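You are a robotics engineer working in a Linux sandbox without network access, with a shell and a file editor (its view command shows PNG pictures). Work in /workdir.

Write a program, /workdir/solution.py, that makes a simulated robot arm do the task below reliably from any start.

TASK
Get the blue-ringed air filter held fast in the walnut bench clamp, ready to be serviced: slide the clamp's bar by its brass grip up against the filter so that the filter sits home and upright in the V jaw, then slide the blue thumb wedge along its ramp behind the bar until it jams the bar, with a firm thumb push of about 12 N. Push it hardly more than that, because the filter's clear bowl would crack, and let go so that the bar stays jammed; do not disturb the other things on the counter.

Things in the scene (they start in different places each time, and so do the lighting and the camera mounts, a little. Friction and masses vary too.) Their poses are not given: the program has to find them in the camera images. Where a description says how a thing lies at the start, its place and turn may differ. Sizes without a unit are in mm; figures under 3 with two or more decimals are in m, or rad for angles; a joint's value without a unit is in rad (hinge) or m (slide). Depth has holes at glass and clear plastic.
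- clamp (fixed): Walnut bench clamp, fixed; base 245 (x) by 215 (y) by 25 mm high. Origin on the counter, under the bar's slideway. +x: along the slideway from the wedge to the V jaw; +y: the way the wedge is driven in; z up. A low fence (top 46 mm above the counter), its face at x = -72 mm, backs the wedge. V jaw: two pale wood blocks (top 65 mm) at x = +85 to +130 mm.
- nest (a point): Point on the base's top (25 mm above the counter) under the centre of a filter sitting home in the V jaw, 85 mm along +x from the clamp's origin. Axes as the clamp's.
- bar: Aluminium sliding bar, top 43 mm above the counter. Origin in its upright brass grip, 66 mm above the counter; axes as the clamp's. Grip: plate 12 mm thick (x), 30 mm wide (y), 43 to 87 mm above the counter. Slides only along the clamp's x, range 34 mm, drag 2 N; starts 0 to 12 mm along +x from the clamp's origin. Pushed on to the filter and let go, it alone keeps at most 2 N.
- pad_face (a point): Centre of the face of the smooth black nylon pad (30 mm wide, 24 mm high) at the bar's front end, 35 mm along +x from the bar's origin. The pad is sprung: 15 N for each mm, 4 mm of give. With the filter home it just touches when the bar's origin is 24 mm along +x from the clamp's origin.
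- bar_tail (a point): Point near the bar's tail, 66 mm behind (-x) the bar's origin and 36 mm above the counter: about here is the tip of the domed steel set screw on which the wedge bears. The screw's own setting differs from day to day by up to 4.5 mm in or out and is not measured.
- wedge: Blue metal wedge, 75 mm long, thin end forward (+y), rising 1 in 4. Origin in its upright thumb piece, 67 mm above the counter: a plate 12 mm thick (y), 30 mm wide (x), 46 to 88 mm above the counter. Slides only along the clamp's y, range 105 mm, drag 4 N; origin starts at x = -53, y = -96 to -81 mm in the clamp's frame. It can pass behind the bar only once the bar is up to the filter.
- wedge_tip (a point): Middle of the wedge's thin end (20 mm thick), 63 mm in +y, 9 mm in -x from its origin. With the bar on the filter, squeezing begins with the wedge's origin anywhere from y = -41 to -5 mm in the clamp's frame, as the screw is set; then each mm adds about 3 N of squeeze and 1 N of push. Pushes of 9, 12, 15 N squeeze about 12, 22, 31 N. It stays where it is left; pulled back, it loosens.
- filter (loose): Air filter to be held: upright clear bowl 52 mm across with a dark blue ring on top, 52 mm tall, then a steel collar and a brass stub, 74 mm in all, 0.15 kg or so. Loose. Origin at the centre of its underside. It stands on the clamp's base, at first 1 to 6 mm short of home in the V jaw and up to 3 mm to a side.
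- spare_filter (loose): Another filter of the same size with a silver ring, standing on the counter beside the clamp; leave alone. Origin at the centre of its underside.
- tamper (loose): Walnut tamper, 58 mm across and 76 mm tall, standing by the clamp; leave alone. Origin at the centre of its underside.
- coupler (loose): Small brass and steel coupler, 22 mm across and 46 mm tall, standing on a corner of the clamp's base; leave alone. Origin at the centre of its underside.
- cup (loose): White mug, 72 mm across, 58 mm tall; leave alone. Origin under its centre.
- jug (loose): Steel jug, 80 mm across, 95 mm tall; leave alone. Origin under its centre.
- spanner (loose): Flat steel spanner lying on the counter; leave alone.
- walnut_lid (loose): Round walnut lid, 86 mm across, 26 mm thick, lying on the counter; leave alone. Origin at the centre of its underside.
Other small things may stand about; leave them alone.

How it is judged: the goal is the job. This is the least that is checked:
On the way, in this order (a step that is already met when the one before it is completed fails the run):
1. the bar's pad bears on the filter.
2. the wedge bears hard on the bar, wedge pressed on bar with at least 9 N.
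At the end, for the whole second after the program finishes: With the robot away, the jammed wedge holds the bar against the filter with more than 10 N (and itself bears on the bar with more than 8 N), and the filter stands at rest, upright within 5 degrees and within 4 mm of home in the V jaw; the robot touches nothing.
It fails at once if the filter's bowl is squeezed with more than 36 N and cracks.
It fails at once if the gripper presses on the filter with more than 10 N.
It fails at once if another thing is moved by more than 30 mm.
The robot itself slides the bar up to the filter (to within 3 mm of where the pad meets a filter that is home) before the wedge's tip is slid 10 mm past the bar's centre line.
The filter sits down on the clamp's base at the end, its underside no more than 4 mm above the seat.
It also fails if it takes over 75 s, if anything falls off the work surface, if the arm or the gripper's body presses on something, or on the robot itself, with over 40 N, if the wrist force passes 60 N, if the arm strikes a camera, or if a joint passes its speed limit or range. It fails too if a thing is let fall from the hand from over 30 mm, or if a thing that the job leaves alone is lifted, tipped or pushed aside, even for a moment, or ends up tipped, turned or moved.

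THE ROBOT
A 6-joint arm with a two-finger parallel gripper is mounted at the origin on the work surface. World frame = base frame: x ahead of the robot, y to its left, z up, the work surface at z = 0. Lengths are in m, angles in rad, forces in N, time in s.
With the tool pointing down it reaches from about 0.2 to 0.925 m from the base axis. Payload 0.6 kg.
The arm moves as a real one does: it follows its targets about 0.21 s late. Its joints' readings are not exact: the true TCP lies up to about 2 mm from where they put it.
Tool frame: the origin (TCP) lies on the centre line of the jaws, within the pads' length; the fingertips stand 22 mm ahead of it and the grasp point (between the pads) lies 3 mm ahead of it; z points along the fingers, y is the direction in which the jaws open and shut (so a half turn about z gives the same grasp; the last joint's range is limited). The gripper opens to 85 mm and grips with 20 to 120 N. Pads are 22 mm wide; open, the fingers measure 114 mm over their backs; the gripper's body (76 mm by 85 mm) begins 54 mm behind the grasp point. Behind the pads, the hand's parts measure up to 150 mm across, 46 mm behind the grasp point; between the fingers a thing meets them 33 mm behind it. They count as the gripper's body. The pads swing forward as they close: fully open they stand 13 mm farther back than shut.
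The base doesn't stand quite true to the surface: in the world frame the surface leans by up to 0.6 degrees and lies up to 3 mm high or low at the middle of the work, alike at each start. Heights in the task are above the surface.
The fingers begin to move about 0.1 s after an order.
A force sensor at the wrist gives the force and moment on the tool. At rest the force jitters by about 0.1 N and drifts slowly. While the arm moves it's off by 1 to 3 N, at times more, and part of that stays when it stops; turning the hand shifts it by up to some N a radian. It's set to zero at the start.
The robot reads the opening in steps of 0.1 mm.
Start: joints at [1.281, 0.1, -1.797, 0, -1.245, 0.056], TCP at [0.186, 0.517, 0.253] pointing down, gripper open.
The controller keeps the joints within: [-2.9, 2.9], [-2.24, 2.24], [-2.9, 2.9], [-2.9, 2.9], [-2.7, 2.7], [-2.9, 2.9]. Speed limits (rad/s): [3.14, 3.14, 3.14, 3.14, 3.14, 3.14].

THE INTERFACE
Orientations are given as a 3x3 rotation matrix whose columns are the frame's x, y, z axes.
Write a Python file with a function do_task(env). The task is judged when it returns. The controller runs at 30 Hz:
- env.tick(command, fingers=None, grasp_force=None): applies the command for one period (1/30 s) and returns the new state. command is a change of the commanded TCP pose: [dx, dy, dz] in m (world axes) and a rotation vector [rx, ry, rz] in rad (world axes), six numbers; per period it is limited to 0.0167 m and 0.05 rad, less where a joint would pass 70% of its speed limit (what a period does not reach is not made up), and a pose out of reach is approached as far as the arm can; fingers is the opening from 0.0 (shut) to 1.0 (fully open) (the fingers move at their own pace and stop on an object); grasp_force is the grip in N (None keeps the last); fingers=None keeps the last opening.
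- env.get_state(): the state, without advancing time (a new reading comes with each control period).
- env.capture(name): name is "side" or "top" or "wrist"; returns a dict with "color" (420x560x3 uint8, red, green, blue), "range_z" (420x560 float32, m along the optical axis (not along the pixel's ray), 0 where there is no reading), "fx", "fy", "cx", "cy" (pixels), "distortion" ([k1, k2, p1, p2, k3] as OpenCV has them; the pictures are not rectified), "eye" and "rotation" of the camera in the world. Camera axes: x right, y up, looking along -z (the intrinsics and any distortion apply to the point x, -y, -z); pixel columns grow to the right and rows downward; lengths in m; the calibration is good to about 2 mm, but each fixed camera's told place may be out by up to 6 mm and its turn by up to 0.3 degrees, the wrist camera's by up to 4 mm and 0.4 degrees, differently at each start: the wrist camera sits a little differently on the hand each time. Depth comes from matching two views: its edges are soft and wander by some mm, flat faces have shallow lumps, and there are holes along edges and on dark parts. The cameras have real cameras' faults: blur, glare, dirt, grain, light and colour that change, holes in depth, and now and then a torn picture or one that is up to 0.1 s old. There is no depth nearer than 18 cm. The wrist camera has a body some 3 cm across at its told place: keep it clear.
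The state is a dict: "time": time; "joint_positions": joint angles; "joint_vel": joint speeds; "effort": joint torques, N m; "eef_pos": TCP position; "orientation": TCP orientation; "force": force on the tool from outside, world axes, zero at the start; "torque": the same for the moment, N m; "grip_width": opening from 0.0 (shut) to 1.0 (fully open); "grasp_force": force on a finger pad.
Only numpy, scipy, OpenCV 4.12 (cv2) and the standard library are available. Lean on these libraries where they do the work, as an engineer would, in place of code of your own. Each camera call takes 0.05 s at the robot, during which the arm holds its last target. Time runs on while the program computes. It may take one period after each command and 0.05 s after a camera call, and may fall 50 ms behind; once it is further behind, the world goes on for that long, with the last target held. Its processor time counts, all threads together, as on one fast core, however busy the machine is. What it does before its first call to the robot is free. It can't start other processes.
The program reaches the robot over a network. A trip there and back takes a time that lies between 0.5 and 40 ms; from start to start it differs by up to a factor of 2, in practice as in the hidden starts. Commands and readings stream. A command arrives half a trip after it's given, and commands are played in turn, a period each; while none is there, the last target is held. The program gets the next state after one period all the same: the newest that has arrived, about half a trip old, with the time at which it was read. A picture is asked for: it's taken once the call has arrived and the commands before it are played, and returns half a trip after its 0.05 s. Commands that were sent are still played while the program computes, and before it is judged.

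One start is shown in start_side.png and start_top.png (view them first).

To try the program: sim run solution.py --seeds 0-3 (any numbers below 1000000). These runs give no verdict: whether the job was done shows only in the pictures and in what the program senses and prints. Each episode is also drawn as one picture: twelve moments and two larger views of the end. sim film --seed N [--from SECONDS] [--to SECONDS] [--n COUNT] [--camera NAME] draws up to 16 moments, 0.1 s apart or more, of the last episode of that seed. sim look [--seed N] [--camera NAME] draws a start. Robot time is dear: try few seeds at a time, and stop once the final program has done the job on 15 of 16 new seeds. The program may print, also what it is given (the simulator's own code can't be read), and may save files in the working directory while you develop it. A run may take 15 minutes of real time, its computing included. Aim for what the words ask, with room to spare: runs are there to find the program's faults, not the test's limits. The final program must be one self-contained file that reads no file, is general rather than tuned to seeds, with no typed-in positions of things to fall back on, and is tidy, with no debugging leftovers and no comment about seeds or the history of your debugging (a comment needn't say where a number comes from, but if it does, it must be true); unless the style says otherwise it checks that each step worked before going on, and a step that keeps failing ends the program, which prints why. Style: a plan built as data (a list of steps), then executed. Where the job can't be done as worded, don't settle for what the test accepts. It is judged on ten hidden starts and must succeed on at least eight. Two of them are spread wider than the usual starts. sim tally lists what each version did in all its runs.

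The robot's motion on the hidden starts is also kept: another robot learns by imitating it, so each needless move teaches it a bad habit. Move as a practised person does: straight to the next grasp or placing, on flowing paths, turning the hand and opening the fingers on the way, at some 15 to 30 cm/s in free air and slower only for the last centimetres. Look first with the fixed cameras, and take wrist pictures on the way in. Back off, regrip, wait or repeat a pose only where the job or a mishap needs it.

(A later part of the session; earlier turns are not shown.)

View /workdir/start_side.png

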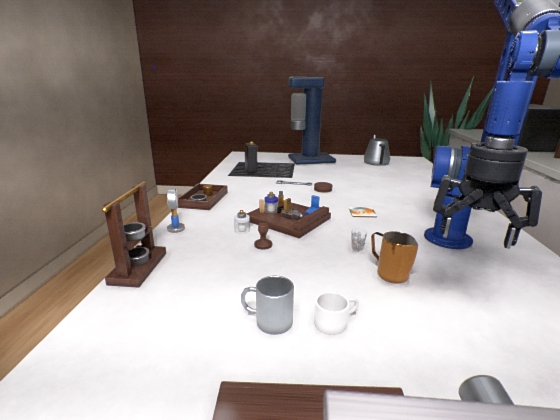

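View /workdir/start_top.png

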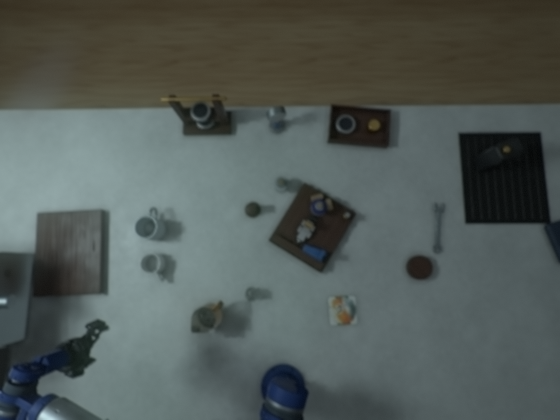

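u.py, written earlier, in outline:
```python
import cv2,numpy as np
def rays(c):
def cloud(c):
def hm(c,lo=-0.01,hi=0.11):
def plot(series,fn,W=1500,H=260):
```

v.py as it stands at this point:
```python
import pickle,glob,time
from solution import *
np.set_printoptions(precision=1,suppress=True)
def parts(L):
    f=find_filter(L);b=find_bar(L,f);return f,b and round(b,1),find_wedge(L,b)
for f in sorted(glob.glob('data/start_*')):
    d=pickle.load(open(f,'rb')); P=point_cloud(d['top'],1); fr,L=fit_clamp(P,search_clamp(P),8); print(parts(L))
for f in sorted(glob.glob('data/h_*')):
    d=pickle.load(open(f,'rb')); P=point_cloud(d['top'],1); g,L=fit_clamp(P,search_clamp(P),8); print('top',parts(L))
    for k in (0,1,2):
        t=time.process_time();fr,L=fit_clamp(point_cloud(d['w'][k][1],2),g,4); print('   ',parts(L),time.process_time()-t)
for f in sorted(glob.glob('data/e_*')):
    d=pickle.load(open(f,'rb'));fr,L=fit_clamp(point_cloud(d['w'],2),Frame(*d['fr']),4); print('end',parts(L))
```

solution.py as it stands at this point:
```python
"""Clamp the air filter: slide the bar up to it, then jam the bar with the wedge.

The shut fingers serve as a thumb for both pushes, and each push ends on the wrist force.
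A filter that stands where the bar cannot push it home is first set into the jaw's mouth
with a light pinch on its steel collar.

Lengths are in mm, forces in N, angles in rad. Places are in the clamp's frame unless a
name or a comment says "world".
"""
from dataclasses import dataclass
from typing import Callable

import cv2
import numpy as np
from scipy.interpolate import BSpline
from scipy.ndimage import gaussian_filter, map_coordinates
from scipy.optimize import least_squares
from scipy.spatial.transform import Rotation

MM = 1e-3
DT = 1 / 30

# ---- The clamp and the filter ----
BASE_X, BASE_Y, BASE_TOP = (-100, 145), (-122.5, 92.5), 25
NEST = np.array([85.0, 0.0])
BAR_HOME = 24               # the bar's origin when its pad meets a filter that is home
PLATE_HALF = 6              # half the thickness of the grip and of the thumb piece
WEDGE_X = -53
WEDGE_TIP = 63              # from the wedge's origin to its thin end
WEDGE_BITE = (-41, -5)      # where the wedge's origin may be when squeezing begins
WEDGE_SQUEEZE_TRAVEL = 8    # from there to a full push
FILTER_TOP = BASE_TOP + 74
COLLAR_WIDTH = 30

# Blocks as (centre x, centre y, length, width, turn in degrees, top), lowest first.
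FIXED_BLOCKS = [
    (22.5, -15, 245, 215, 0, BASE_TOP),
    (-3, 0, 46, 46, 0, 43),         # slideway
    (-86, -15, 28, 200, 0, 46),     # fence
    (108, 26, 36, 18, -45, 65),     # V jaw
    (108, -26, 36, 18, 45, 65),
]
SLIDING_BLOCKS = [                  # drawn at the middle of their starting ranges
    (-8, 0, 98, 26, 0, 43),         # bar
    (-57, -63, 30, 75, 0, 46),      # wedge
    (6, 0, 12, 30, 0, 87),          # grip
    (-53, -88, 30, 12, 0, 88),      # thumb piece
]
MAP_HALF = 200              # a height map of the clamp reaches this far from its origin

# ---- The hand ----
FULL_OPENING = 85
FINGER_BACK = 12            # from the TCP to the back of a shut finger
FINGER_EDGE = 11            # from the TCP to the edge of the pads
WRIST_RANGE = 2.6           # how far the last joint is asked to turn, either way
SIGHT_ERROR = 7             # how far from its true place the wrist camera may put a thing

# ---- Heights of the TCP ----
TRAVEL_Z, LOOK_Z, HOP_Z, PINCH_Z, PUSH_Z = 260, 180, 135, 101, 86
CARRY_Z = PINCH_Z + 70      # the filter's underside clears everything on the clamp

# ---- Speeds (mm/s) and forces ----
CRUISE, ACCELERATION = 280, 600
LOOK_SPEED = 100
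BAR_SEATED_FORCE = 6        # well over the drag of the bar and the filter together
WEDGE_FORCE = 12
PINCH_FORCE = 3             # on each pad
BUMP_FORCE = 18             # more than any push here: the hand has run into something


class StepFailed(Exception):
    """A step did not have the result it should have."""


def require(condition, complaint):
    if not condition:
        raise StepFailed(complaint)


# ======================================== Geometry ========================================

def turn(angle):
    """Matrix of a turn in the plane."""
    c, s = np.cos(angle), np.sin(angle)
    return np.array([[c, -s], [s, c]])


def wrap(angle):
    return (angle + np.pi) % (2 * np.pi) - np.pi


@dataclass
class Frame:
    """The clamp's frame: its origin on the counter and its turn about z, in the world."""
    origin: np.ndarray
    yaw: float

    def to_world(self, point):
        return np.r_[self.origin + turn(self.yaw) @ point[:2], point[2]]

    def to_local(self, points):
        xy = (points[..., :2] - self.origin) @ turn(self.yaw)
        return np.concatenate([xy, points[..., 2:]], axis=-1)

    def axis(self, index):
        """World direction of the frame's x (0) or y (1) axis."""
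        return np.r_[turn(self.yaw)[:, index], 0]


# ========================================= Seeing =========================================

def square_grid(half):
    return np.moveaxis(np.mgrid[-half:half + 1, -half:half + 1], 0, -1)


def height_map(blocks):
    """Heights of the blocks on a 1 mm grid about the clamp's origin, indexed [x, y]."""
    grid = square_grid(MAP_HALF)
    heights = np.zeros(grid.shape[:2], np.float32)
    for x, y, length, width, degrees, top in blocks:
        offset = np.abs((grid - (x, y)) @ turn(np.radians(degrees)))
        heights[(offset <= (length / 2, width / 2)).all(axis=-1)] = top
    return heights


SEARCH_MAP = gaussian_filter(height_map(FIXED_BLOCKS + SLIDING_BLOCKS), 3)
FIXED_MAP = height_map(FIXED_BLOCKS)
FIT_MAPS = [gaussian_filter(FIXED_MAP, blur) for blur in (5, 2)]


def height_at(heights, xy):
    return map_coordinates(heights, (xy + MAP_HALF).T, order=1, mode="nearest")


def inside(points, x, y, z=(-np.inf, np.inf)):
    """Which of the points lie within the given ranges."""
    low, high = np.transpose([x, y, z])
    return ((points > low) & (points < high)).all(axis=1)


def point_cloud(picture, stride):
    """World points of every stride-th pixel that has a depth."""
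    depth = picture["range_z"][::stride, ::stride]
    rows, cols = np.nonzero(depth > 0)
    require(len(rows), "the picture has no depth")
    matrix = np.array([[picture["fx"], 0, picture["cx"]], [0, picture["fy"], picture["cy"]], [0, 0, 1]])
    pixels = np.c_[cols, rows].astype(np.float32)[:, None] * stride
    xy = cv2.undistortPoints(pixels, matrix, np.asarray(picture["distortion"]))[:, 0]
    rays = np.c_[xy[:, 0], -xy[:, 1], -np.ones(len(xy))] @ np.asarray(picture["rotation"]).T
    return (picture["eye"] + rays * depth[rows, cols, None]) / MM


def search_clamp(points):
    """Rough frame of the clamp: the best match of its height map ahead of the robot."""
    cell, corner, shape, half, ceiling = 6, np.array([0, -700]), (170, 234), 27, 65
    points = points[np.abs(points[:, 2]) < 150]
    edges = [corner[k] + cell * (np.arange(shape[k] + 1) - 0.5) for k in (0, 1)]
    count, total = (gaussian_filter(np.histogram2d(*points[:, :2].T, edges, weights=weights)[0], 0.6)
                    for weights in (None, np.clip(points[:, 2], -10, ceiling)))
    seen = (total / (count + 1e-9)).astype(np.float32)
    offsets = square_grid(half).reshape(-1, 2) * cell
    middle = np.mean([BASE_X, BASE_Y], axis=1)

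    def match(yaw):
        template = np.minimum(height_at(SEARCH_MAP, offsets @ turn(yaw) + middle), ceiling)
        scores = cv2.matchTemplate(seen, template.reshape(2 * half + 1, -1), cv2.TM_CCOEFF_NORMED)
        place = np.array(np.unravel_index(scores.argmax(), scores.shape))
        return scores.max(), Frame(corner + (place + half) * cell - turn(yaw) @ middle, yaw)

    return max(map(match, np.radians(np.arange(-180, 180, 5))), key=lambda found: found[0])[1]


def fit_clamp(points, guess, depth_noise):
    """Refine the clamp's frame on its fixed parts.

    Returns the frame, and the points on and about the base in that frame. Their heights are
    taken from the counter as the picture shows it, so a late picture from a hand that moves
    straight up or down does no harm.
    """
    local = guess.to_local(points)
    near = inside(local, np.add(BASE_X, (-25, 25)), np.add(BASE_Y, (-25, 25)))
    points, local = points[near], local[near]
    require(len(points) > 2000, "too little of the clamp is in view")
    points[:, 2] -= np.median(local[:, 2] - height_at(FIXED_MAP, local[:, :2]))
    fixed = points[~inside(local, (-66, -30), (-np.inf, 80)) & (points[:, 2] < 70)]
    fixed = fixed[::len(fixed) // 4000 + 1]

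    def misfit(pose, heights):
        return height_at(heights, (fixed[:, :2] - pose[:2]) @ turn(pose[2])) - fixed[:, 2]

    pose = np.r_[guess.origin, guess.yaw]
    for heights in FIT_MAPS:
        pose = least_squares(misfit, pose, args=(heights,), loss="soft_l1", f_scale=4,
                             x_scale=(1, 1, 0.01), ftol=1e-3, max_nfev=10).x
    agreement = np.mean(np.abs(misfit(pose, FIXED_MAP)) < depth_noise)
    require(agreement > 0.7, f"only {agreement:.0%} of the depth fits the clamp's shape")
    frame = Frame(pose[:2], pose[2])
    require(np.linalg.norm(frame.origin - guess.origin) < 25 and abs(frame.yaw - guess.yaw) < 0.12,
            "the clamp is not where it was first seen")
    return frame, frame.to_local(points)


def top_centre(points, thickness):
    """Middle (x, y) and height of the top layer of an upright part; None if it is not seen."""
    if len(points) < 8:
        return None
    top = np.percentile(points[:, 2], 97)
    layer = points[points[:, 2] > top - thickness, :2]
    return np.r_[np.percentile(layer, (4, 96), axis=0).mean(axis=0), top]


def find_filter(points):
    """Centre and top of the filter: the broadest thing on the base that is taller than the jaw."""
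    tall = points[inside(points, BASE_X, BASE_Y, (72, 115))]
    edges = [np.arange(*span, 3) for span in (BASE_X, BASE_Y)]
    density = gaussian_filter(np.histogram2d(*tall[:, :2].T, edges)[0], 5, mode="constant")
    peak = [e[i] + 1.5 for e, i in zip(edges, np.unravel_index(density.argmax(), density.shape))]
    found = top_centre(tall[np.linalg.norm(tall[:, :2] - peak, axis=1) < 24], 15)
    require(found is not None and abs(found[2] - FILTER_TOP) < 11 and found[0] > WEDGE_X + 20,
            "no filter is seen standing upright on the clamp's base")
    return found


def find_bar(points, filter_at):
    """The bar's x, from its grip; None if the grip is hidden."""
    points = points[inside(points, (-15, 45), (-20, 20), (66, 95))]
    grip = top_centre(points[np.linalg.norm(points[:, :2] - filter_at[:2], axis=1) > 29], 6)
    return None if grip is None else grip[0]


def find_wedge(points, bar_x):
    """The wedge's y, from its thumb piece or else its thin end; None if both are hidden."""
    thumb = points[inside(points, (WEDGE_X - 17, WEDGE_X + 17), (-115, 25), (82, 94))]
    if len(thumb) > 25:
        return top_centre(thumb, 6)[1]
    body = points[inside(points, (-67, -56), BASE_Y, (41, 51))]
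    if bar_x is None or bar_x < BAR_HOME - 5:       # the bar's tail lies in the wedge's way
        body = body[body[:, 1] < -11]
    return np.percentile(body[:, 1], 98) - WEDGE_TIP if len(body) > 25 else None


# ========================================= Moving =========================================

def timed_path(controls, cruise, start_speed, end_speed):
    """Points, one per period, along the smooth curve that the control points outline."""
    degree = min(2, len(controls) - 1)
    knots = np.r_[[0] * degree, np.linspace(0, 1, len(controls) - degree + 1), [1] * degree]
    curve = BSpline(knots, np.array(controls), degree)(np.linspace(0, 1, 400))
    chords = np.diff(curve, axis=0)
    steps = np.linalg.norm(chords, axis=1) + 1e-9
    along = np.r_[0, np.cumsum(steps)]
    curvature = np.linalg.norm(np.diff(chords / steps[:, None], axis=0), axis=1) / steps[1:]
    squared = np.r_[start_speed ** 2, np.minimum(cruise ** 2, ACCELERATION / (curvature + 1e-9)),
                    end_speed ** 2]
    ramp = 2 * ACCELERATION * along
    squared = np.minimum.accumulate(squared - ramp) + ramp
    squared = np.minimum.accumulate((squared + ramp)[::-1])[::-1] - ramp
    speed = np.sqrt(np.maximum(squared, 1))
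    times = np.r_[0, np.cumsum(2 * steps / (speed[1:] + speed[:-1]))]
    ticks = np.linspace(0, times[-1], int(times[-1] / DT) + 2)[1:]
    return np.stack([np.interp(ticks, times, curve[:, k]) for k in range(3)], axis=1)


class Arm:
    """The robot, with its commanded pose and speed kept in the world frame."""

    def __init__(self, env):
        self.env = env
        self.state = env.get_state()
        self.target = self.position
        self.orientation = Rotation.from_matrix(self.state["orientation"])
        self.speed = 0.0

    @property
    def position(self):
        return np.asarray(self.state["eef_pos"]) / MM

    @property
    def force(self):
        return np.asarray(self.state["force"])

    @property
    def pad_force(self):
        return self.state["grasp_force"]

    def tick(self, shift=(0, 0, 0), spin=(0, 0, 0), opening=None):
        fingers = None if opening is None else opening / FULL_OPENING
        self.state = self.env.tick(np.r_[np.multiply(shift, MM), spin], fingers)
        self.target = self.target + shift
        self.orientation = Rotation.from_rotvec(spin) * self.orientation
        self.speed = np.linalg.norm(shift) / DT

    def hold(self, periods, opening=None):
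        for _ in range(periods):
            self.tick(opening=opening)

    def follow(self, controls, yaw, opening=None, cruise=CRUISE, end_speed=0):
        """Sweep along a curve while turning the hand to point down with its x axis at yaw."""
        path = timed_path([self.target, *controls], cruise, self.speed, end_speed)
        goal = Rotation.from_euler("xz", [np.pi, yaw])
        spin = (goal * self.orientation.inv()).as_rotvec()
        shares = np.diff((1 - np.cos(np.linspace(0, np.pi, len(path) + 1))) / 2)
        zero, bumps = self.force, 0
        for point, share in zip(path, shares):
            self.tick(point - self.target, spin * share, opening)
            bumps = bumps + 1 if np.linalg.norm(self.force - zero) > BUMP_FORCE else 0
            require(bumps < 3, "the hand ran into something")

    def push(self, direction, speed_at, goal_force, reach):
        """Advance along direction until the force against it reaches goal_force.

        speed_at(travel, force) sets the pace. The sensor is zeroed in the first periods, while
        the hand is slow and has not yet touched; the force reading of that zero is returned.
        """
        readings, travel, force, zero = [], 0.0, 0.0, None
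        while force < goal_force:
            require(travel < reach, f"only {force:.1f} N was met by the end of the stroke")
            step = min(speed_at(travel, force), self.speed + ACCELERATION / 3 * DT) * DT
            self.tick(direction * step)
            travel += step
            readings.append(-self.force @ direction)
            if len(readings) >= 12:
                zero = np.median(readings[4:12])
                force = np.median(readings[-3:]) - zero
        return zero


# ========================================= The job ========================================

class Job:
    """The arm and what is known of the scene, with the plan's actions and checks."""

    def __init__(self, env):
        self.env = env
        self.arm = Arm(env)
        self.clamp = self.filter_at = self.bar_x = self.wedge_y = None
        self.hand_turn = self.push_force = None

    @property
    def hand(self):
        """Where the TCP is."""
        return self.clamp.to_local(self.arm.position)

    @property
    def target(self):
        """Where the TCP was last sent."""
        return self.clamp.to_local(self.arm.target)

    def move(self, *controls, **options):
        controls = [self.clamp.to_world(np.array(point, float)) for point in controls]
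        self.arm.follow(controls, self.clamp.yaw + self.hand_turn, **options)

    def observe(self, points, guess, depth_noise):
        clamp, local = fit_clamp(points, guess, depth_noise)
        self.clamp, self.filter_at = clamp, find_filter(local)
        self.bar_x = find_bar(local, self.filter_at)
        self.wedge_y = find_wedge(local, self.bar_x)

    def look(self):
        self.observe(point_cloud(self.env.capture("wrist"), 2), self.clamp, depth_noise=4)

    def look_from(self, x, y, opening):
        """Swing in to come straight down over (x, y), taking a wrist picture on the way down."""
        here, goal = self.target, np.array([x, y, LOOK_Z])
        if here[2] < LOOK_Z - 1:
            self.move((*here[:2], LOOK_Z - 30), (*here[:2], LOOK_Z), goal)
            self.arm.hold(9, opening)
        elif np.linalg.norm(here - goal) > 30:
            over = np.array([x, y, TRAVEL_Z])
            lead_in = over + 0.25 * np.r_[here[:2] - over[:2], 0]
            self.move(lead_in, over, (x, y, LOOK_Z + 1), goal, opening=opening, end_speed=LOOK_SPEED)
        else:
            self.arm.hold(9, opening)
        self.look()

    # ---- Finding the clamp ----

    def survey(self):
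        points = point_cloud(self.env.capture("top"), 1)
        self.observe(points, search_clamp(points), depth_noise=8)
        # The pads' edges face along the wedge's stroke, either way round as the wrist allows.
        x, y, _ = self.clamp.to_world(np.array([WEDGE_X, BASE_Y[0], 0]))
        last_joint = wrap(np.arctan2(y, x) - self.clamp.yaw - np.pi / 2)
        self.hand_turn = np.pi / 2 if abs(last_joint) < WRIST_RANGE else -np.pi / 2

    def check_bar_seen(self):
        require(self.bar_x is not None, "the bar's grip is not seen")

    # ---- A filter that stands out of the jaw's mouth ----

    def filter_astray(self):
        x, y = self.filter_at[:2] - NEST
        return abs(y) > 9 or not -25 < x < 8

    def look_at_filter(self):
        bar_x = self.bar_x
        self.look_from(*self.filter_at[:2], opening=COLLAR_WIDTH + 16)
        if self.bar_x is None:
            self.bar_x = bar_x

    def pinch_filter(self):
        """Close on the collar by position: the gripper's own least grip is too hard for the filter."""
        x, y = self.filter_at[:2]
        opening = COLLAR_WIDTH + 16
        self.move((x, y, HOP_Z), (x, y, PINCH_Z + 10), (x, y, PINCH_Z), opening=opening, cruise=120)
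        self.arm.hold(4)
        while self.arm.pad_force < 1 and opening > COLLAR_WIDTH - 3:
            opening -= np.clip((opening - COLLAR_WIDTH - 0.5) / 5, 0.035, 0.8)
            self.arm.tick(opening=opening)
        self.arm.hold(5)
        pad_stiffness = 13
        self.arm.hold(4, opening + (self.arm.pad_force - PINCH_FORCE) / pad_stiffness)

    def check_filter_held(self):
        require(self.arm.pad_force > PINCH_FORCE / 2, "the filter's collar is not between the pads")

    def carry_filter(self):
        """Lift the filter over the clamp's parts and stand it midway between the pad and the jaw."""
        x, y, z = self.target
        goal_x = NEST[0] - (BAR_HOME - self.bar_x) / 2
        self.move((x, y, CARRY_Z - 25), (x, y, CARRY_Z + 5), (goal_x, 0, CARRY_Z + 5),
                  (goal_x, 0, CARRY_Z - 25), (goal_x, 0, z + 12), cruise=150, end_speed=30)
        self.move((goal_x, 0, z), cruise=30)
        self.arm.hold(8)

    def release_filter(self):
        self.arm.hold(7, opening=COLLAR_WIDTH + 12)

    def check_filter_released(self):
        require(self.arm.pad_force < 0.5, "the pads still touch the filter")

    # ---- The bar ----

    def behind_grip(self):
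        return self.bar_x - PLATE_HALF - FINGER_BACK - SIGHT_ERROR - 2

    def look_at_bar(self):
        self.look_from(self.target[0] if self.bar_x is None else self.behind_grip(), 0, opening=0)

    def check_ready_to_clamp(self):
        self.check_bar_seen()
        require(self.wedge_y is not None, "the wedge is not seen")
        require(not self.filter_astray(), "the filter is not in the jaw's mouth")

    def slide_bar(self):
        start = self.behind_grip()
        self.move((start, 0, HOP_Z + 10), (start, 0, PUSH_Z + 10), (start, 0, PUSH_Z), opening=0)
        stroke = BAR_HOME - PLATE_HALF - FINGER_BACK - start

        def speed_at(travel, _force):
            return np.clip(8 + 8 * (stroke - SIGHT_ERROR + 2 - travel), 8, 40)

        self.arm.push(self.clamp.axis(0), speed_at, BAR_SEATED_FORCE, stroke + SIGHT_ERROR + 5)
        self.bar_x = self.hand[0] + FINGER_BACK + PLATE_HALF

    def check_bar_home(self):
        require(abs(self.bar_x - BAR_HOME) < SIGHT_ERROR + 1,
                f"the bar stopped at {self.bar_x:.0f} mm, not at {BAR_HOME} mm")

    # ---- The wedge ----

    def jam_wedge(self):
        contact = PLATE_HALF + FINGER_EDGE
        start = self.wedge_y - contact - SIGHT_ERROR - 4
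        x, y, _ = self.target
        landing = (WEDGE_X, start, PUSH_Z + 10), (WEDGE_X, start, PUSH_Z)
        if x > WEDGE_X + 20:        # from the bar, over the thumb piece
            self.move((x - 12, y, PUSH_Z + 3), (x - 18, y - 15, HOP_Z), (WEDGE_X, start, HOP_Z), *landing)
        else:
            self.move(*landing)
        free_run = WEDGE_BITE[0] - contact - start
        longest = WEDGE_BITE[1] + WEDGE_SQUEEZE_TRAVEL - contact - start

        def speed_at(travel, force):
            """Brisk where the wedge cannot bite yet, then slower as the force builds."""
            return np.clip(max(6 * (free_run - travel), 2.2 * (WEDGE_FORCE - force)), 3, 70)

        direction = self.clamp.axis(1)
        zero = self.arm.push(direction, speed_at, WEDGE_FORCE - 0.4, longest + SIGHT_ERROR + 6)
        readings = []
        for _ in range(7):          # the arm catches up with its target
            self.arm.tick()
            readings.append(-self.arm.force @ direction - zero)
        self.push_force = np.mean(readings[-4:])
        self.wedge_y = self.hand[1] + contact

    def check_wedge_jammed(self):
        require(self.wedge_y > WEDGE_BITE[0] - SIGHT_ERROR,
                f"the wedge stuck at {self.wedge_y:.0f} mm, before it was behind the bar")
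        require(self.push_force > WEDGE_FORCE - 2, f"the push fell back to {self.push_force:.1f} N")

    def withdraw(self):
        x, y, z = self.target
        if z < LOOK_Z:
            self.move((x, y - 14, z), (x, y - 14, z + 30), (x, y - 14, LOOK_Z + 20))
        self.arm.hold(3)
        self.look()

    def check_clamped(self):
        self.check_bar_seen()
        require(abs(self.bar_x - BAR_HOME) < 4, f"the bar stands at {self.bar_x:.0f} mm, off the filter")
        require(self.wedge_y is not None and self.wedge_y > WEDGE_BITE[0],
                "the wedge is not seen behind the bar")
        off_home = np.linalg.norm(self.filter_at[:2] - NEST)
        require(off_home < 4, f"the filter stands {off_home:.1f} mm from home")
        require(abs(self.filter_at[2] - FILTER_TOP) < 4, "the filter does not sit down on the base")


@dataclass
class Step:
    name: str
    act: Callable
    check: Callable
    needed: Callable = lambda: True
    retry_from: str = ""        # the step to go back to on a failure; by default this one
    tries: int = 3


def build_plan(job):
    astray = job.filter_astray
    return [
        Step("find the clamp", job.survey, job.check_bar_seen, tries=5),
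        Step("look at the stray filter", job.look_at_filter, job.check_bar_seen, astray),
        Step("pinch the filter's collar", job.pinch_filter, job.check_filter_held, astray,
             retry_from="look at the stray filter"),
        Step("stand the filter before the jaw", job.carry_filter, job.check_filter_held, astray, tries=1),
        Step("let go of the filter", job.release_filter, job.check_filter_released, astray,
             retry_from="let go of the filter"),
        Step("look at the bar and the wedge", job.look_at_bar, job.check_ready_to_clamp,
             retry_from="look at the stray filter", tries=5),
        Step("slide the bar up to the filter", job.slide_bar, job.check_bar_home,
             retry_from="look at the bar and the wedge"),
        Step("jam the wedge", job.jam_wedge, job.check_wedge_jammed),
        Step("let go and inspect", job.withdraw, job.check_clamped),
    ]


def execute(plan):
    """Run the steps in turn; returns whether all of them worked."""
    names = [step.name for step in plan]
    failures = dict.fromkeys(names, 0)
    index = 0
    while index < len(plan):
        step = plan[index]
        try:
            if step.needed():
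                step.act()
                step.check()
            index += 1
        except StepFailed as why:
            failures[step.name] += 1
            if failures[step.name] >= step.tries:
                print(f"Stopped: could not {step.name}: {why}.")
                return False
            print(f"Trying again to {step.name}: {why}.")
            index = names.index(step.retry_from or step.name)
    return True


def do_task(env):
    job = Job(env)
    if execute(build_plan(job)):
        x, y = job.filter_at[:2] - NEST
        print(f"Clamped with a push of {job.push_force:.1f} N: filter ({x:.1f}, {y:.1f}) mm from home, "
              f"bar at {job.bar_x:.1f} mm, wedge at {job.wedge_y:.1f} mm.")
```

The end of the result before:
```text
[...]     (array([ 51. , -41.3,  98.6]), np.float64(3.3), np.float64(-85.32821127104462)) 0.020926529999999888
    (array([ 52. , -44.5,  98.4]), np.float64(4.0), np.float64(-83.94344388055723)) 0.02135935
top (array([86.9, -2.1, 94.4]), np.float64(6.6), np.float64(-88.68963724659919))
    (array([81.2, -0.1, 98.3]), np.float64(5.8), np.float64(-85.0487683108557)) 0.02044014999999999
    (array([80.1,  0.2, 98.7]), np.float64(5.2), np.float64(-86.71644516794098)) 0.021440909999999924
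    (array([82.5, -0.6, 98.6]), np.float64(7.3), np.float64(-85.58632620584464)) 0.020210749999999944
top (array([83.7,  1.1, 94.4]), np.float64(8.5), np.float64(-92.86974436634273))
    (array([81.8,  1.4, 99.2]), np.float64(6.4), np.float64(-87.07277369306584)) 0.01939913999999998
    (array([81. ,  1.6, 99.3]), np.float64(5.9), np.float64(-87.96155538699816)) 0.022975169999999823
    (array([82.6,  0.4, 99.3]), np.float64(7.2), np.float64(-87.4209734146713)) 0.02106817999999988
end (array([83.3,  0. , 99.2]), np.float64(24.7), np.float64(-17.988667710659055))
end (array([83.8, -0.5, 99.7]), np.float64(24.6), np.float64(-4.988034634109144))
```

```bash
cd /workdir; python3 - <<'E'
s=open('solution.py').read()
a=s.index("    def look_from");b=s.index("    # ---- Finding the clamp")
s=s[:a]+'''    def look_from(self, x, y, opening):
        """Go over (x, y) and look: on the way down if coming from afar, else once settled."""
        here, goal = self.target, np.array([x, y, LOOK_Z])
        if np.linalg.norm(here - goal) > 200 and here[2] > LOOK_Z:
            over = np.array([x, y, TRAVEL_Z])
            lead_in = over + 0.25 * np.r_[here[:2] - over[:2], 0]
            self.move(lead_in, over, (x, y, LOOK_Z + 1), goal, opening=opening, end_speed=LOOK_SPEED)
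        else:
            if here[2] < HOP_Z - 10:
                self.move((*here[:2], HOP_Z), end_speed=LOOK_SPEED)
            self.move((*here[:2], LOOK_Z), goal, opening=opening)
            self.arm.hold(7)
        self.look()

'''+s[b:]
s=s.replace('''astray,
             retry_from="let go of the filter"),''','astray),').replace("FILTER_TOP) < 11","FILTER_TOP) < 14")
open('solution.py','w').write(s)
E
cat > wrap.py <<'E'

_do=do_task
def do_task(env):
    import pickle
    log=[];caps=[];ph=['']
    class E:
        def get_state(s): return env.get_state()
        def tick(s,c,f=None,g=None):
            st=env.tick(c,f,g); log.append((ph[0],np.array(c),st)); return st
        def capture(s,n):
            c=env.capture(n); caps.append((ph[0],n,c)); return c
    job=Job(E()); plan=build_plan(job)
    def w(st):
        a=st.act
        def act():
            ph[0]=st.name; a(); print('%.2f'%job.arm.state['time'],st.name,job.filter_at.round(1),job.bar_x and round(job.bar_x,1),job.wedge_y and round(job.wedge_y,1),job.push_force and round(job.push_force,2),'yaw %.0f'%np.degrees(job.clamp.yaw),job.clamp.origin.round(1))
        st.act=act
    for st in plan: w(st)
    print('OK' if execute(plan) else 'FAIL', 'turn',job.hand_turn,'q6 max',max(abs(l[2]['joint_positions'][5]) for l in log),'pad max',max(l[2]['grasp_force'] for l in log if 'filter' in l[0] and 'bar' not in l[0]) if any('pinch' in l[0] for l in log) else '')
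    pickle.dump(dict(log=log,caps=caps,fr=(job.clamp.origin,job.clamp.yaw)),open('runs/%d_%d.pkl'%tuple(job.clamp.origin),'wb'))
E
cat > pl.py <<'E'
import pickle,sys
from u import *
from solution import *
S=[]
for f in sys.argv[1:]:
    d=pickle.load(open(f,'rb')); fr=Frame(*d['fr']); L=d['log']; t=np.array([l[2]['time'] for l in L])
    pos=fr.to_local(np.array([l[2]['eef_pos']/MM for l in L])); F=np.array([l[2]['force'] for l in L]); F=-np.c_[F[:,:2]@turn(fr.yaw),F[:,2]]
    v=np.linalg.norm(pos[3:]-pos[:-3],axis=1)/(t[3:]-t[:-3])
    S+=[(f+' pos',t,np.clip(pos.T,-140,270)),('speed',t,[np.r_[0,v,0,0]]),('F, pad',t,list(F.T)+[[l[2]['grasp_force'] for l in L]])]
plot(S,'s.png',H=220)
E
mkdir -p runs; cat solution.py wrap.py > dev.py; sim run dev.py --seeds 3-5; ls runs; python3 pl.py $(ls runs/*|head -2)
```

View /workdir/s.png

```text
seed 3: ran (20.91 s, 0.07 s of it while the program computed)
  peaks (forces smoothed over 0.04 s; joint_speed as a share of its limit): {'wrist_N': 12.66, 'joint_speed': 0.22}
  printed:
    0.00 find the clamp [ 51.1 -43.2  92.9] 5.1 -91.4 None yaw -13 [520.3 -80.5]
    3.54 look at the stray filter [ 52.1 -44.1  98.5] 4.4 -84.5 None yaw -12 [520.4 -76.4]
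    6.86 pinch the filter's collar [ 52.1 -44.1  98.5] 4.4 -84.5 None yaw -12 [520.4 -76.4]
    9.12 stand the filter before the jaw [ 52.1 -44.1  98.5] 4.4 -84.5 None yaw -12 [520.4 -76.4]
    9.36 let go of the filter [ 52.1 -44.1  98.5] 4.4 -84.5 None yaw -12 [520.4 -76.4]
    10.79 look at the bar and the wedge [73.   0.7 98.8] 3.5 -84.4 None yaw -12 [521.1 -75.9]
    13.31 slide the bar up to the filter [73.   0.7 98.8] 23.4 -84.4 None yaw -12 [521.1 -75.9]
    18.41 jam the wedge [73.   0.7 98.8] 23.4 -8.4 12.02 yaw -12 [521.1 -75.9]
    19.51 let go and inspect [83.2 -0.2 99. ] 25.0 -9.2 12.02 yaw -12 [521.  -75.1]
    OK turn 1.5707963267948966 q6 max 1.669975704276429 pad max 2.849183790385723
seed 4: ran (12.57 s, 0.07 s of it while the program computed)
  peaks (forces smoothed over 0.04 s; joint_speed as a share of its limit): {'wrist_N': 13.06, 'joint_speed': 0.22}
  printed:
    0.00 find the clamp [86.9 -2.1 94.4] 6.6 -88.7 None yaw -9 [580.1  -3. ]
    3.14 look at the bar and the wedge [80.7  0.1 98.3] 5.6 -83.0 None yaw -8 [584.4  -3.1]
    5.45 slide the bar up to the filter [80.7  0.1 98.3] 23.3 -83.0 None yaw -8 [584.4  -3.1]
    10.08 jam the wedge [80.7  0.1 98.3] 23.3 -17.9 12.07 yaw -8 [584.4  -3.1]
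    11.18 let go and inspect [83.3  0.1 98.7] 24.5 -16.8 12.07 yaw -8 [584.   -3.1]
    OK turn 1.5707963267948966 q6 max 1.5779562178677982 pad max 
seed 5: ran (11.52 s, 0.07 s of it while the program computed)
  peaks (forces smoothed over 0.04 s; joint_speed as a share of its limit): {'wrist_N': 14.0, 'joint_speed': 0.21}
  printed:
    0.00 find the clamp [79.8 -1.7 98.3] 9.7 -97.7 None yaw -4 [575.1 163.4]
    2.70 look at the bar and the wedge [78.7 -0.5 98.5] 9.7 -92.2 None yaw -3 [578.3 167. ]
    4.78 slide the bar up to the filter [78.7 -0.5 98.5] 22.2 -92.2 None yaw -3 [578.3 167. ]
    9.02 jam the wedge [78.7 -0.5 98.5] 22.2 -31.4 12.04 yaw -3 [578.3 167. ]
    10.12 let go and inspect [82.8 -0.7 99.2] 24.4 -28.5 12.04 yaw -3 [578.1 167.6]
    OK turn 1.5707963267948966 q6 max 1.3618258395659706 pad max 
seed 3 drawn, picture: /workdir/pics/film_17_3.png
seed 4 drawn, picture: /workdir/pics/film_17_4.png
seed 5 drawn, picture: /workdir/pics/film_17_5.png
3 run
520_-75.pkl
578_167.pkl
584_-3.pkl
```

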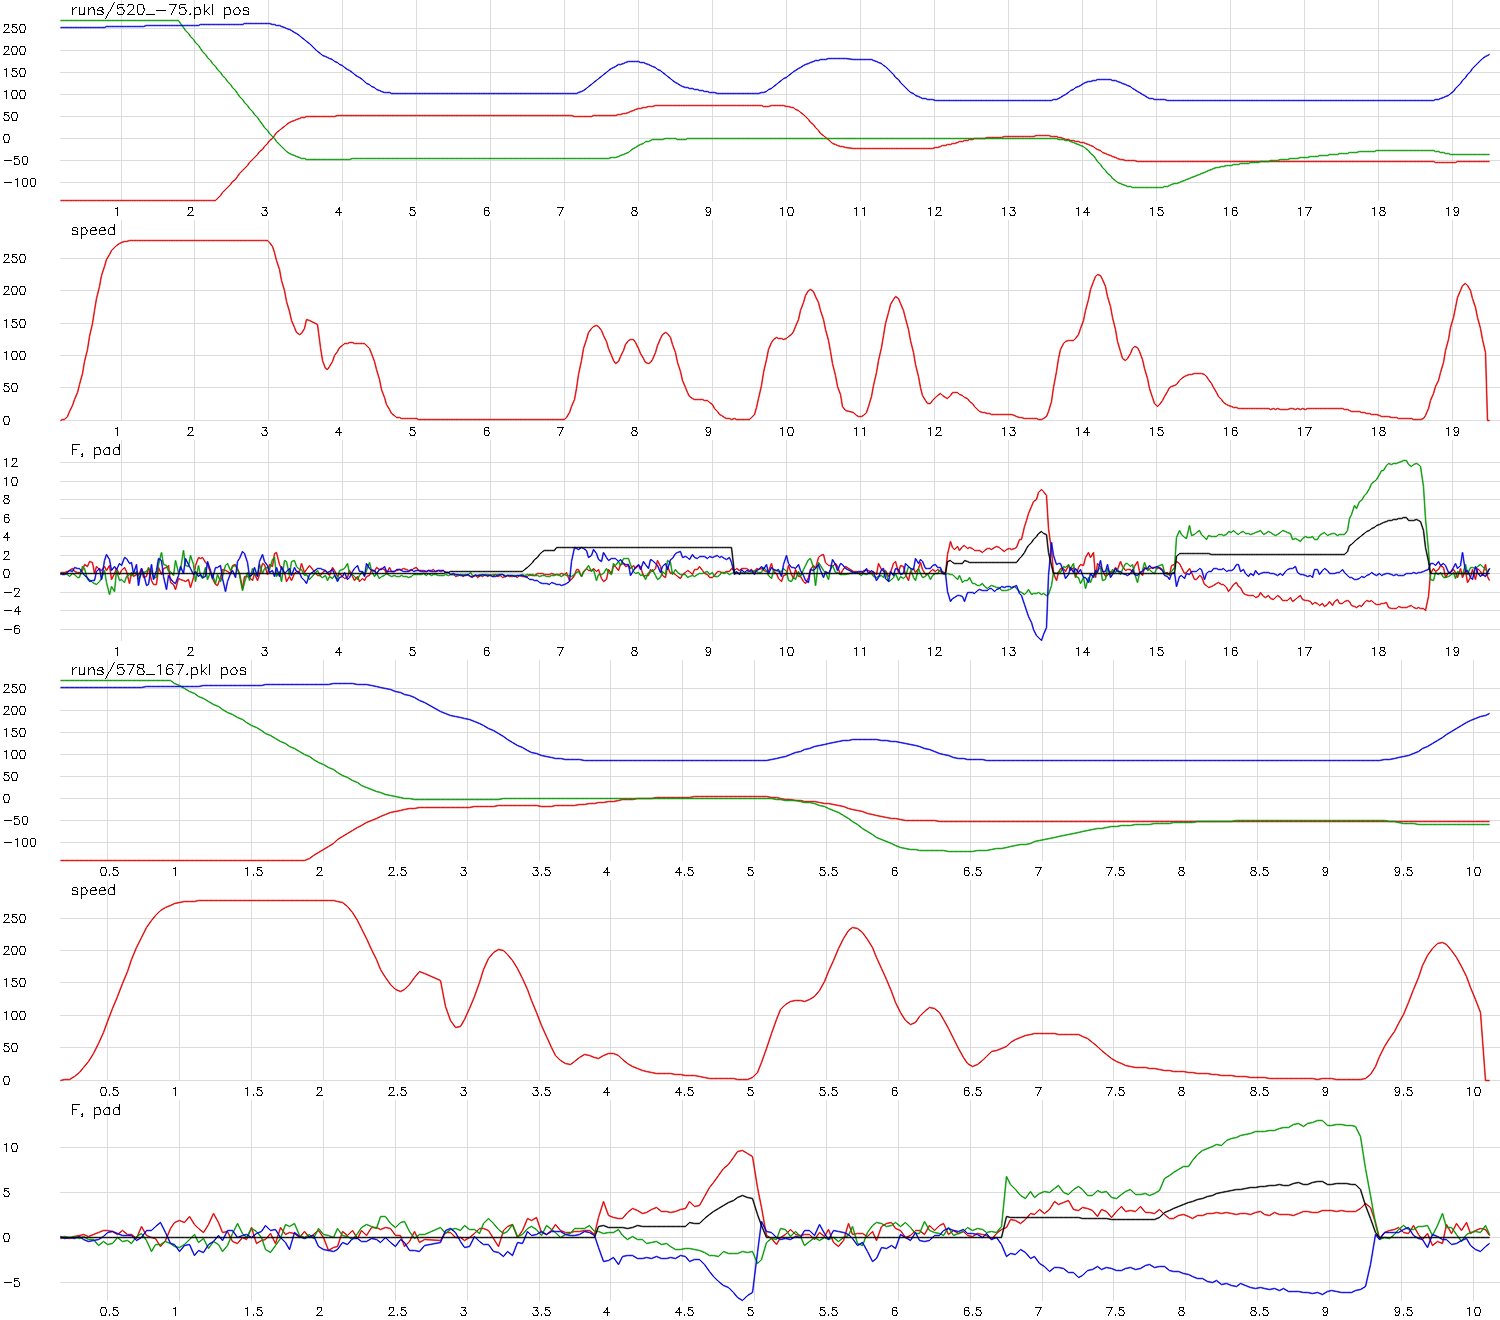

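```bash
cd /workdir; for s in 44 168 53 112 100 39; do sim run dev.py --seeds $s | grep -v "^1 run"; done; sim film --seed 3 --from 4.4 --to 10.4 --n 12 --camera wrist
```

```text
seed 44: ran (11.91 s, 0.07 s of it while the program computed)
  peaks (forces smoothed over 0.04 s; joint_speed as a share of its limit): {'wrist_N': 16.31, 'joint_speed': 0.2}
  printed:
    0.00 find the clamp [78.6  2.1 93.3] 10.9 -91.0 None yaw 54 [518.   37.2]
    2.96 look at the bar and the wedge [79.3  1.4 99.1] 11.7 -86.2 None yaw 55 [518.   42.4]
    4.60 slide the bar up to the filter [79.3  1.4 99.1] 19.6 -86.2 None yaw 55 [518.   42.4]
    9.43 jam the wedge [79.3  1.4 99.1] 19.6 -14.9 11.8 yaw 55 [518.   42.4]
    10.53 let go and inspect [83.5 -2.2 99.4] 24.2 -17.3 11.8 yaw 55 [517.   42.5]
    OK turn -1.5707963267948966 q6 max 0.7516334786971829 pad max 
seed 44 drawn, picture: /workdir/pics/film_18_44.png
seed 168: ran (13.96 s, 0.07 s of it while the program computed)
  peaks (forces smoothed over 0.04 s; joint_speed as a share of its limit): {'wrist_N': 15.73, 'joint_speed': 0.22}
  printed:
    0.00 find the clamp [85.4 -1.7 96.4] 7.3 -85.8 None yaw 36 [ 533.5 -142.9]
    3.53 look at the bar and the wedge [81.3 -1.  98.6] 7.3 -80.3 None yaw 37 [ 537. -141.]
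    5.91 slide the bar up to the filter [81.3 -1.  98.6] 25.0 -80.3 None yaw 37 [ 537. -141.]
    11.47 jam the wedge [81.3 -1.  98.6] 25.0 -0.8 12.37 yaw 37 [ 537. -141.]
    12.57 let go and inspect [84.  -1.  98.6] 24.8 -3.6 12.37 yaw 37 [ 536.  -140.8]
    OK turn -1.5707963267948966 q6 max 0.7422927462240427 pad max 
seed 168 drawn, picture: /workdir/pics/film_19_168.png
seed 53: ran (19.82 s, 0.07 s of it while the program computed)
  peaks (forces smoothed over 0.04 s; joint_speed as a share of its limit): {'wrist_N': 14.22, 'joint_speed': 0.36}
  printed:
    0.00 find the clamp [ 14.2 -69.3  95.8] 11.2 -88.3 None yaw 36 [455.  151.2]
    2.74 look at the stray filter [ 12.3 -67.6  98. ] 9.9 -85.9 None yaw 37 [457.1 157.7]
    6.03 pinch the filter's collar [ 12.3 -67.6  98. ] 9.9 -85.9 None yaw 37 [457.1 157.7]
    8.59 stand the filter before the jaw [ 12.3 -67.6  98. ] 9.9 -85.9 None yaw 37 [457.1 157.7]
    8.82 let go of the filter [ 12.3 -67.6  98. ] 9.9 -85.9 None yaw 37 [457.1 157.7]
    10.26 look at the bar and the wedge [75.   0.1 98.4] 9.4 -86.4 None yaw 37 [457.3 158.5]
    12.65 slide the bar up to the filter [75.   0.1 98.4] 23.8 -86.4 None yaw 37 [457.3 158.5]
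    17.32 jam the wedge [75.   0.1 98.4] 23.8 -17.5 12.16 yaw 37 [457.3 158.5]
    18.42 let go and inspect [83.1  0.3 98.9] 24.2 -16.0 12.16 yaw 37 [456.5 158.3]
    OK turn 1.5707963267948966 q6 max 2.076204222504216 pad max 2.8765540570020676
seed 53 drawn, picture: /workdir/pics/film_20_53.png
seed 112: ran (19.48 s, 0.07 s of it while the program computed)
  peaks (forces smoothed over 0.04 s; joint_speed as a share of its limit): {'wrist_N': 13.81, 'joint_speed': 0.17}
  printed:
    0.00 find the clamp [38.4 49.2 97.8] 1.0 -91.0 None yaw -21 [633.   50.8]
    3.23 look at the stray filter [39.6 52.9 98.9] 3.3 -84.2 None yaw -21 [636.   44.4]
    6.52 pinch the filter's collar [39.6 52.9 98.9] 3.3 -84.2 None yaw -21 [636.   44.4]
    8.85 stand the filter before the jaw [39.6 52.9 98.9] 3.3 -84.2 None yaw -21 [636.   44.4]
    9.08 let go of the filter [39.6 52.9 98.9] 3.3 -84.2 None yaw -21 [636.   44.4]
    10.52 look at the bar and the wedge [76.3  0.1 98.5] 1.0 -85.6 None yaw -20 [635.7  45.6]
    12.87 slide the bar up to the filter [76.3  0.1 98.5] 21.4 -85.6 None yaw -20 [635.7  45.6]
    17.00 jam the wedge [76.3  0.1 98.5] 21.4 -28.8 11.83 yaw -20 [635.7  45.6]
    18.10 let go and inspect [83.4 -1.3 99.1] 25.1 -28.4 11.83 yaw -21 [635.2  47.1]
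    OK turn 1.5707963267948966 q6 max 1.2344395741539043 pad max 2.8488537669181824
seed 112 drawn, picture: /workdir/pics/film_21_112.png
seed 100: ran (13.48 s, 0.07 s of it while the program computed)
  peaks (forces smoothed over 0.04 s; joint_speed as a share of its limit): {'wrist_N': 14.34, 'joint_speed': 0.18}
  printed:
    0.00 find the clamp [84.9  0.1 96.3] 1.1 -92.7 None yaw -45 [645.6  -1.2]
    3.23 look at the bar and the wedge [80.1  3.1 98.4] -2.6 -76.2 None yaw -41 [6.465e+02 5.000e-01]
    5.45 slide the bar up to the filter [80.1  3.1 98.4] 20.1 -76.2 None yaw -41 [6.465e+02 5.000e-01]
    10.98 jam the wedge [80.1  3.1 98.4] 20.1 -3.8 12.24 yaw -41 [6.465e+02 5.000e-01]
    12.08 let go and inspect [83.2  0.1 98.8] 24.0 -14.7 12.24 yaw -44 [648.8   7.2]
    OK turn 1.5707963267948966 q6 max 0.8748606561666802 pad max 
seed 100 drawn, picture: /workdir/pics/film_22_100.png
seed 39: ran (12.68 s, 0.07 s of it while the program computed)
  peaks (forces smoothed over 0.04 s; joint_speed as a share of its limit): {'wrist_N': 13.34, 'joint_speed': 0.28}
  printed:
    0.00 find the clamp [84.  -0.7 97. ] 8.5 -96.3 None yaw 9 [525.1  21.3]
    2.97 look at the bar and the wedge [81.2  2.2 98.9] 10.7 -85.3 None yaw 9 [529.3  25.2]
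    4.92 slide the bar up to the filter [81.2  2.2 98.9] 21.5 -85.3 None yaw 9 [529.3  25.2]
    10.18 jam the wedge [81.2  2.2 98.9] 21.5 -7.3 12.2 yaw 9 [529.3  25.2]
    11.28 let go and inspect [83.   0.4 99.1] 23.8 -6.9 12.2 yaw 8 [529.1  26. ]
    OK turn 1.5707963267948966 q6 max 1.8531507202199036 pad max 
seed 39 drawn, picture: /workdir/pics/film_23_39.png
picture: /workdir/pics/part_0_3.png
```

```bash
cd /workdir; ls runs; cat > v.py <<'E'
import pickle,glob,time
from u import hm
from solution import *
np.set_printoptions(precision=2,suppress=True)
d=pickle.load(open(glob.glob('runs/648_*')[0],'rb'))
cv2.imwrite('t.png',np.vstack([np.hstack([c['color'][:,:,::-1] for _,_,c in d['caps']]),np.hstack([hm(c) for _,_,c in d['caps']])]))
for f in sorted(glob.glob('runs/*')):
    d=pickle.load(open(f,'rb')); g=Frame(*d['fr']); out=[]
    for ph,n,c in d['caps']:
        P=point_cloud(c,1 if n=='top' else 2); fr,L=fit_clamp(P,g,8); m=~inside(L,(-66,-30),(-999,80))&(L[:,2]<70)
        e=height_at(FIXED_MAP,L[m,:2])-L[m,2]
        out.append('%s d%s %.1fdeg ag%.2f'%(n,g.to_local(np.r_[fr.origin,0])[:2].round(1),np.degrees(fr.yaw-g.yaw),np.mean(abs(e)<4)))
    L=[l for l in d['log'] if 'jam' in l[0]]
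    print(f,' | '.join(out),'2*pad %.1f'%(2*max(l[2]['grasp_force'] for l in L[-30:])))
E
python3 v.py
```

View /workdir/t.png

View /workdir/pics/part_0_3.png

```text
456_158.pkl
516_42.pkl
520_-75.pkl
529_26.pkl
536_-140.pkl
578_167.pkl
584_-3.pkl
635_47.pkl
648_7.pkl
runs/456_158.pkl top d[-5.5 -4.7] -0.5deg ag0.64 | wrist d[ 0.4 -1.2] 0.4deg ag0.89 | wrist d[ 0.7 -0.3] 0.2deg ag0.89 | wrist d[0.3 0. ] -0.2deg ag0.89 2*pad 12.7
runs/516_42.pkl top d[-3.5 -3.9] -0.9deg ag0.64 | wrist d[ 0.5 -0.8] 0.3deg ag0.90 | wrist d[ 0.1 -0.1] 0.2deg ag0.89 2*pad 12.7
runs/520_-75.pkl top d[ 0.5 -5.3] -1.1deg ag0.64 | wrist d[-0.1 -1.3] -0.0deg ag0.89 | wrist d[ 0.4 -0.7] 0.2deg ag0.89 | wrist d[-0.2 -0. ] 0.2deg ag0.89 2*pad 12.2
runs/529_26.pkl top d[-4.6 -3.9] 0.4deg ag0.66 | wrist d[ 0.1 -0.6] 0.4deg ag0.89 | wrist d[0.  0.2] 0.1deg ag0.90 2*pad 12.7
runs/536_-140.pkl top d[-3.5 -0.5] -0.2deg ag0.65 | wrist d[ 0.8 -0.7] 0.1deg ag0.90 | wrist d[0.1 0.1] -0.0deg ag0.89 2*pad 12.7
runs/578_167.pkl top d[-2.8 -4.4] -0.8deg ag0.65 | wrist d[ 0.3 -0.5] 0.1deg ag0.89 | wrist d[-0.3 -0. ] 0.2deg ag0.89 2*pad 12.5
runs/584_-3.pkl top d[-4.1  0.6] -1.1deg ag0.64 | wrist d[ 0.5 -0. ] 0.1deg ag0.89 | wrist d[-0.1 -0. ] 0.1deg ag0.90 2*pad 12.2
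runs/635_47.pkl top d[-3.2  2.6] -0.7deg ag0.62 | wrist d[ 1.6 -2.4] 0.2deg ag0.88 | wrist d[ 0.9 -1.4] 0.4deg ag0.89 | wrist d[ 0.3 -0.1] -0.0deg ag0.88 2*pad 12.1
runs/648_7.pkl top d[ 0.7 -4.7] -0.5deg ag0.63 | wrist d[-0.4  0.3] -0.0deg ag0.90 | wrist d[-0.4  0.4] -0.2deg ag0.89 2*pad 12.2
```

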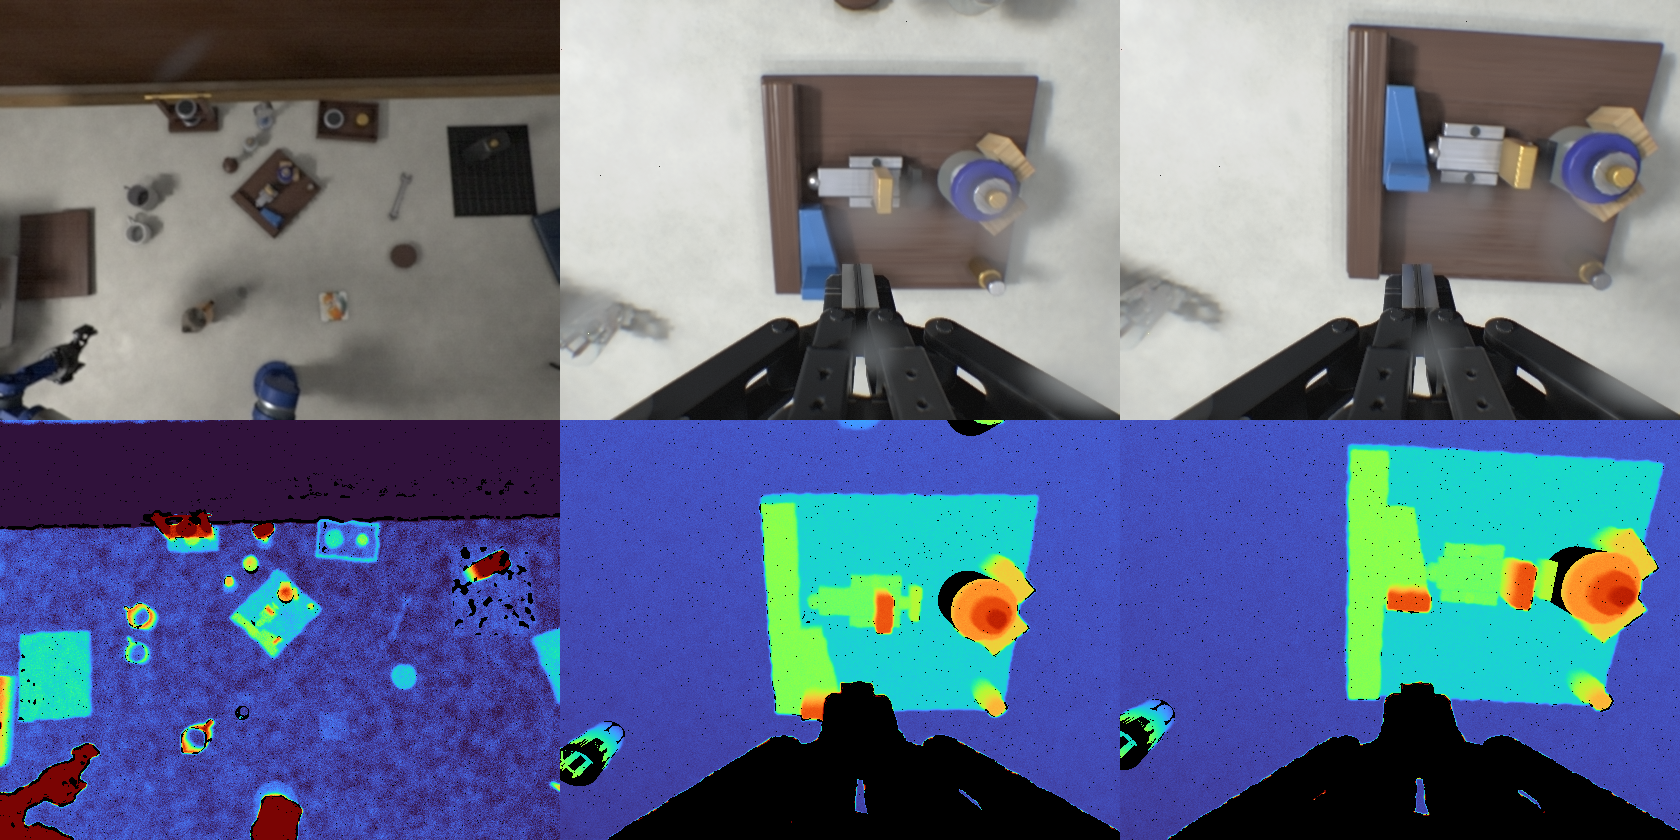

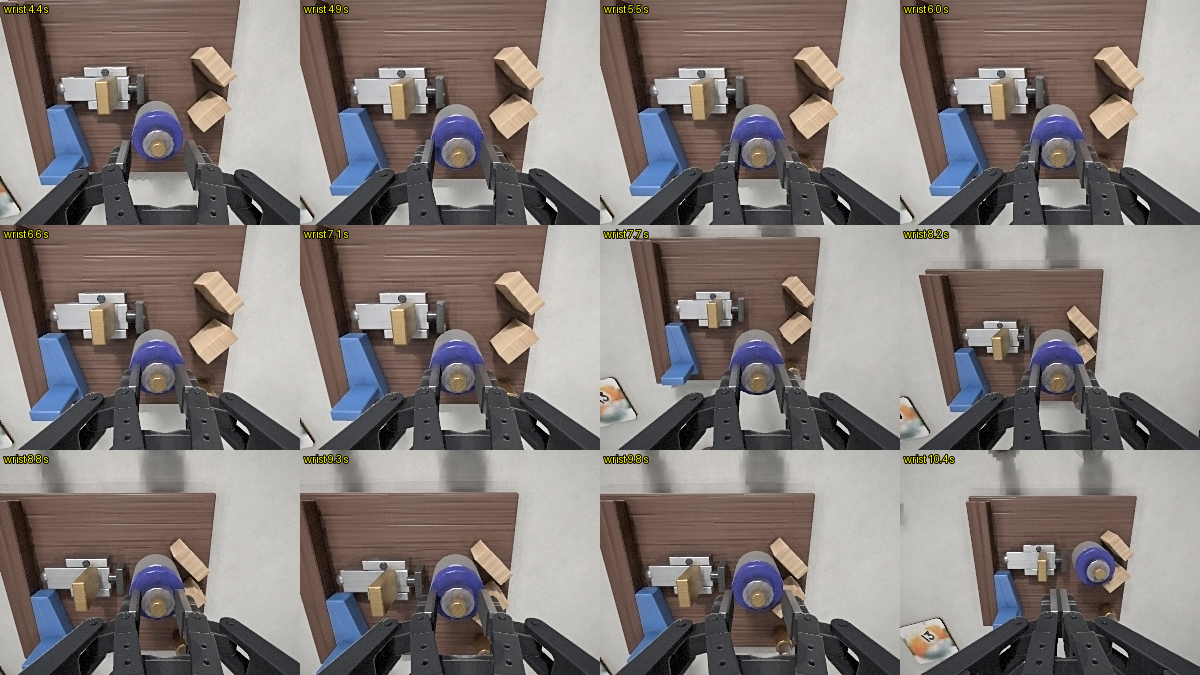

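```bash
cd /workdir; cp solution.py old.py; python3 - <<'E'
s=open('solution.py').read()
s=s.replace("heights = np.zeros(grid.shape[:2], np.float32)","heights = np.zeros(grid.shape[:2])")
s=s.replace("""        scores = cv2.matchTemplate(seen, template.reshape(2 * half + 1, -1), cv2.TM_CCOEFF_NORMED)
""","""        template = template.reshape(2 * half + 1, -1).astype(np.float32)
        scores = cv2.matchTemplate(seen, template, cv2.TM_CCOEFF_NORMED)
""")
s=s.replace("ftol=1e-3, max_nfev=10","ftol=1e-4, max_nfev=20").replace("for blur in (5, 2)","for blur in (6, 2)")
open('solution.py','w').write(s)
E
cat > v.py <<'E'
import pickle,glob,time,old,solution as S,numpy as np
np.set_printoptions(precision=1,suppress=True,linewidth=160)
for M in (old,S):
  rng=np.random.default_rng(0); E=[];T=[];fails=0;PP=[]
  for f in sorted(glob.glob('runs/*')):
    d=pickle.load(open(f,'rb')); g=M.Frame(*d['fr'])
    for ph,n,c in d['caps']:
        P=M.point_cloud(c,1 if n=='top' else 2); ref,L=S.fit_clamp(P,g,8)
        if n=='top': ref,L=S.fit_clamp(P,S.search_clamp(P),8)
        for k in range(12):
            t=time.process_time()
            try: fr,L=M.fit_clamp(P,M.Frame(ref.origin+rng.uniform(-12,12,2),ref.yaw+rng.uniform(-.05,.05)),8 if n=='top' else 4)
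            except M.StepFailed as e: fails+=1; continue
            T.append(time.process_time()-t); E.append([np.linalg.norm(fr.origin-ref.origin),abs(np.degrees(fr.yaw-ref.yaw))])
  print(M.__name__,fails,len(E),np.percentile(E,[50,95,100],axis=0).T.round(2).tolist(),np.percentile(T,[50,100])*1000)
E
OMP_NUM_THREADS=1 python3 v.py
```

```text
old 0 360 [[0.26, 2.82, 8.43], [0.08, 0.39, 3.08]] [16.4 24.3]
solution 0 360 [[0.22, 0.63, 1.02], [0.07, 0.24, 0.45]] [18.9 22. ]
```

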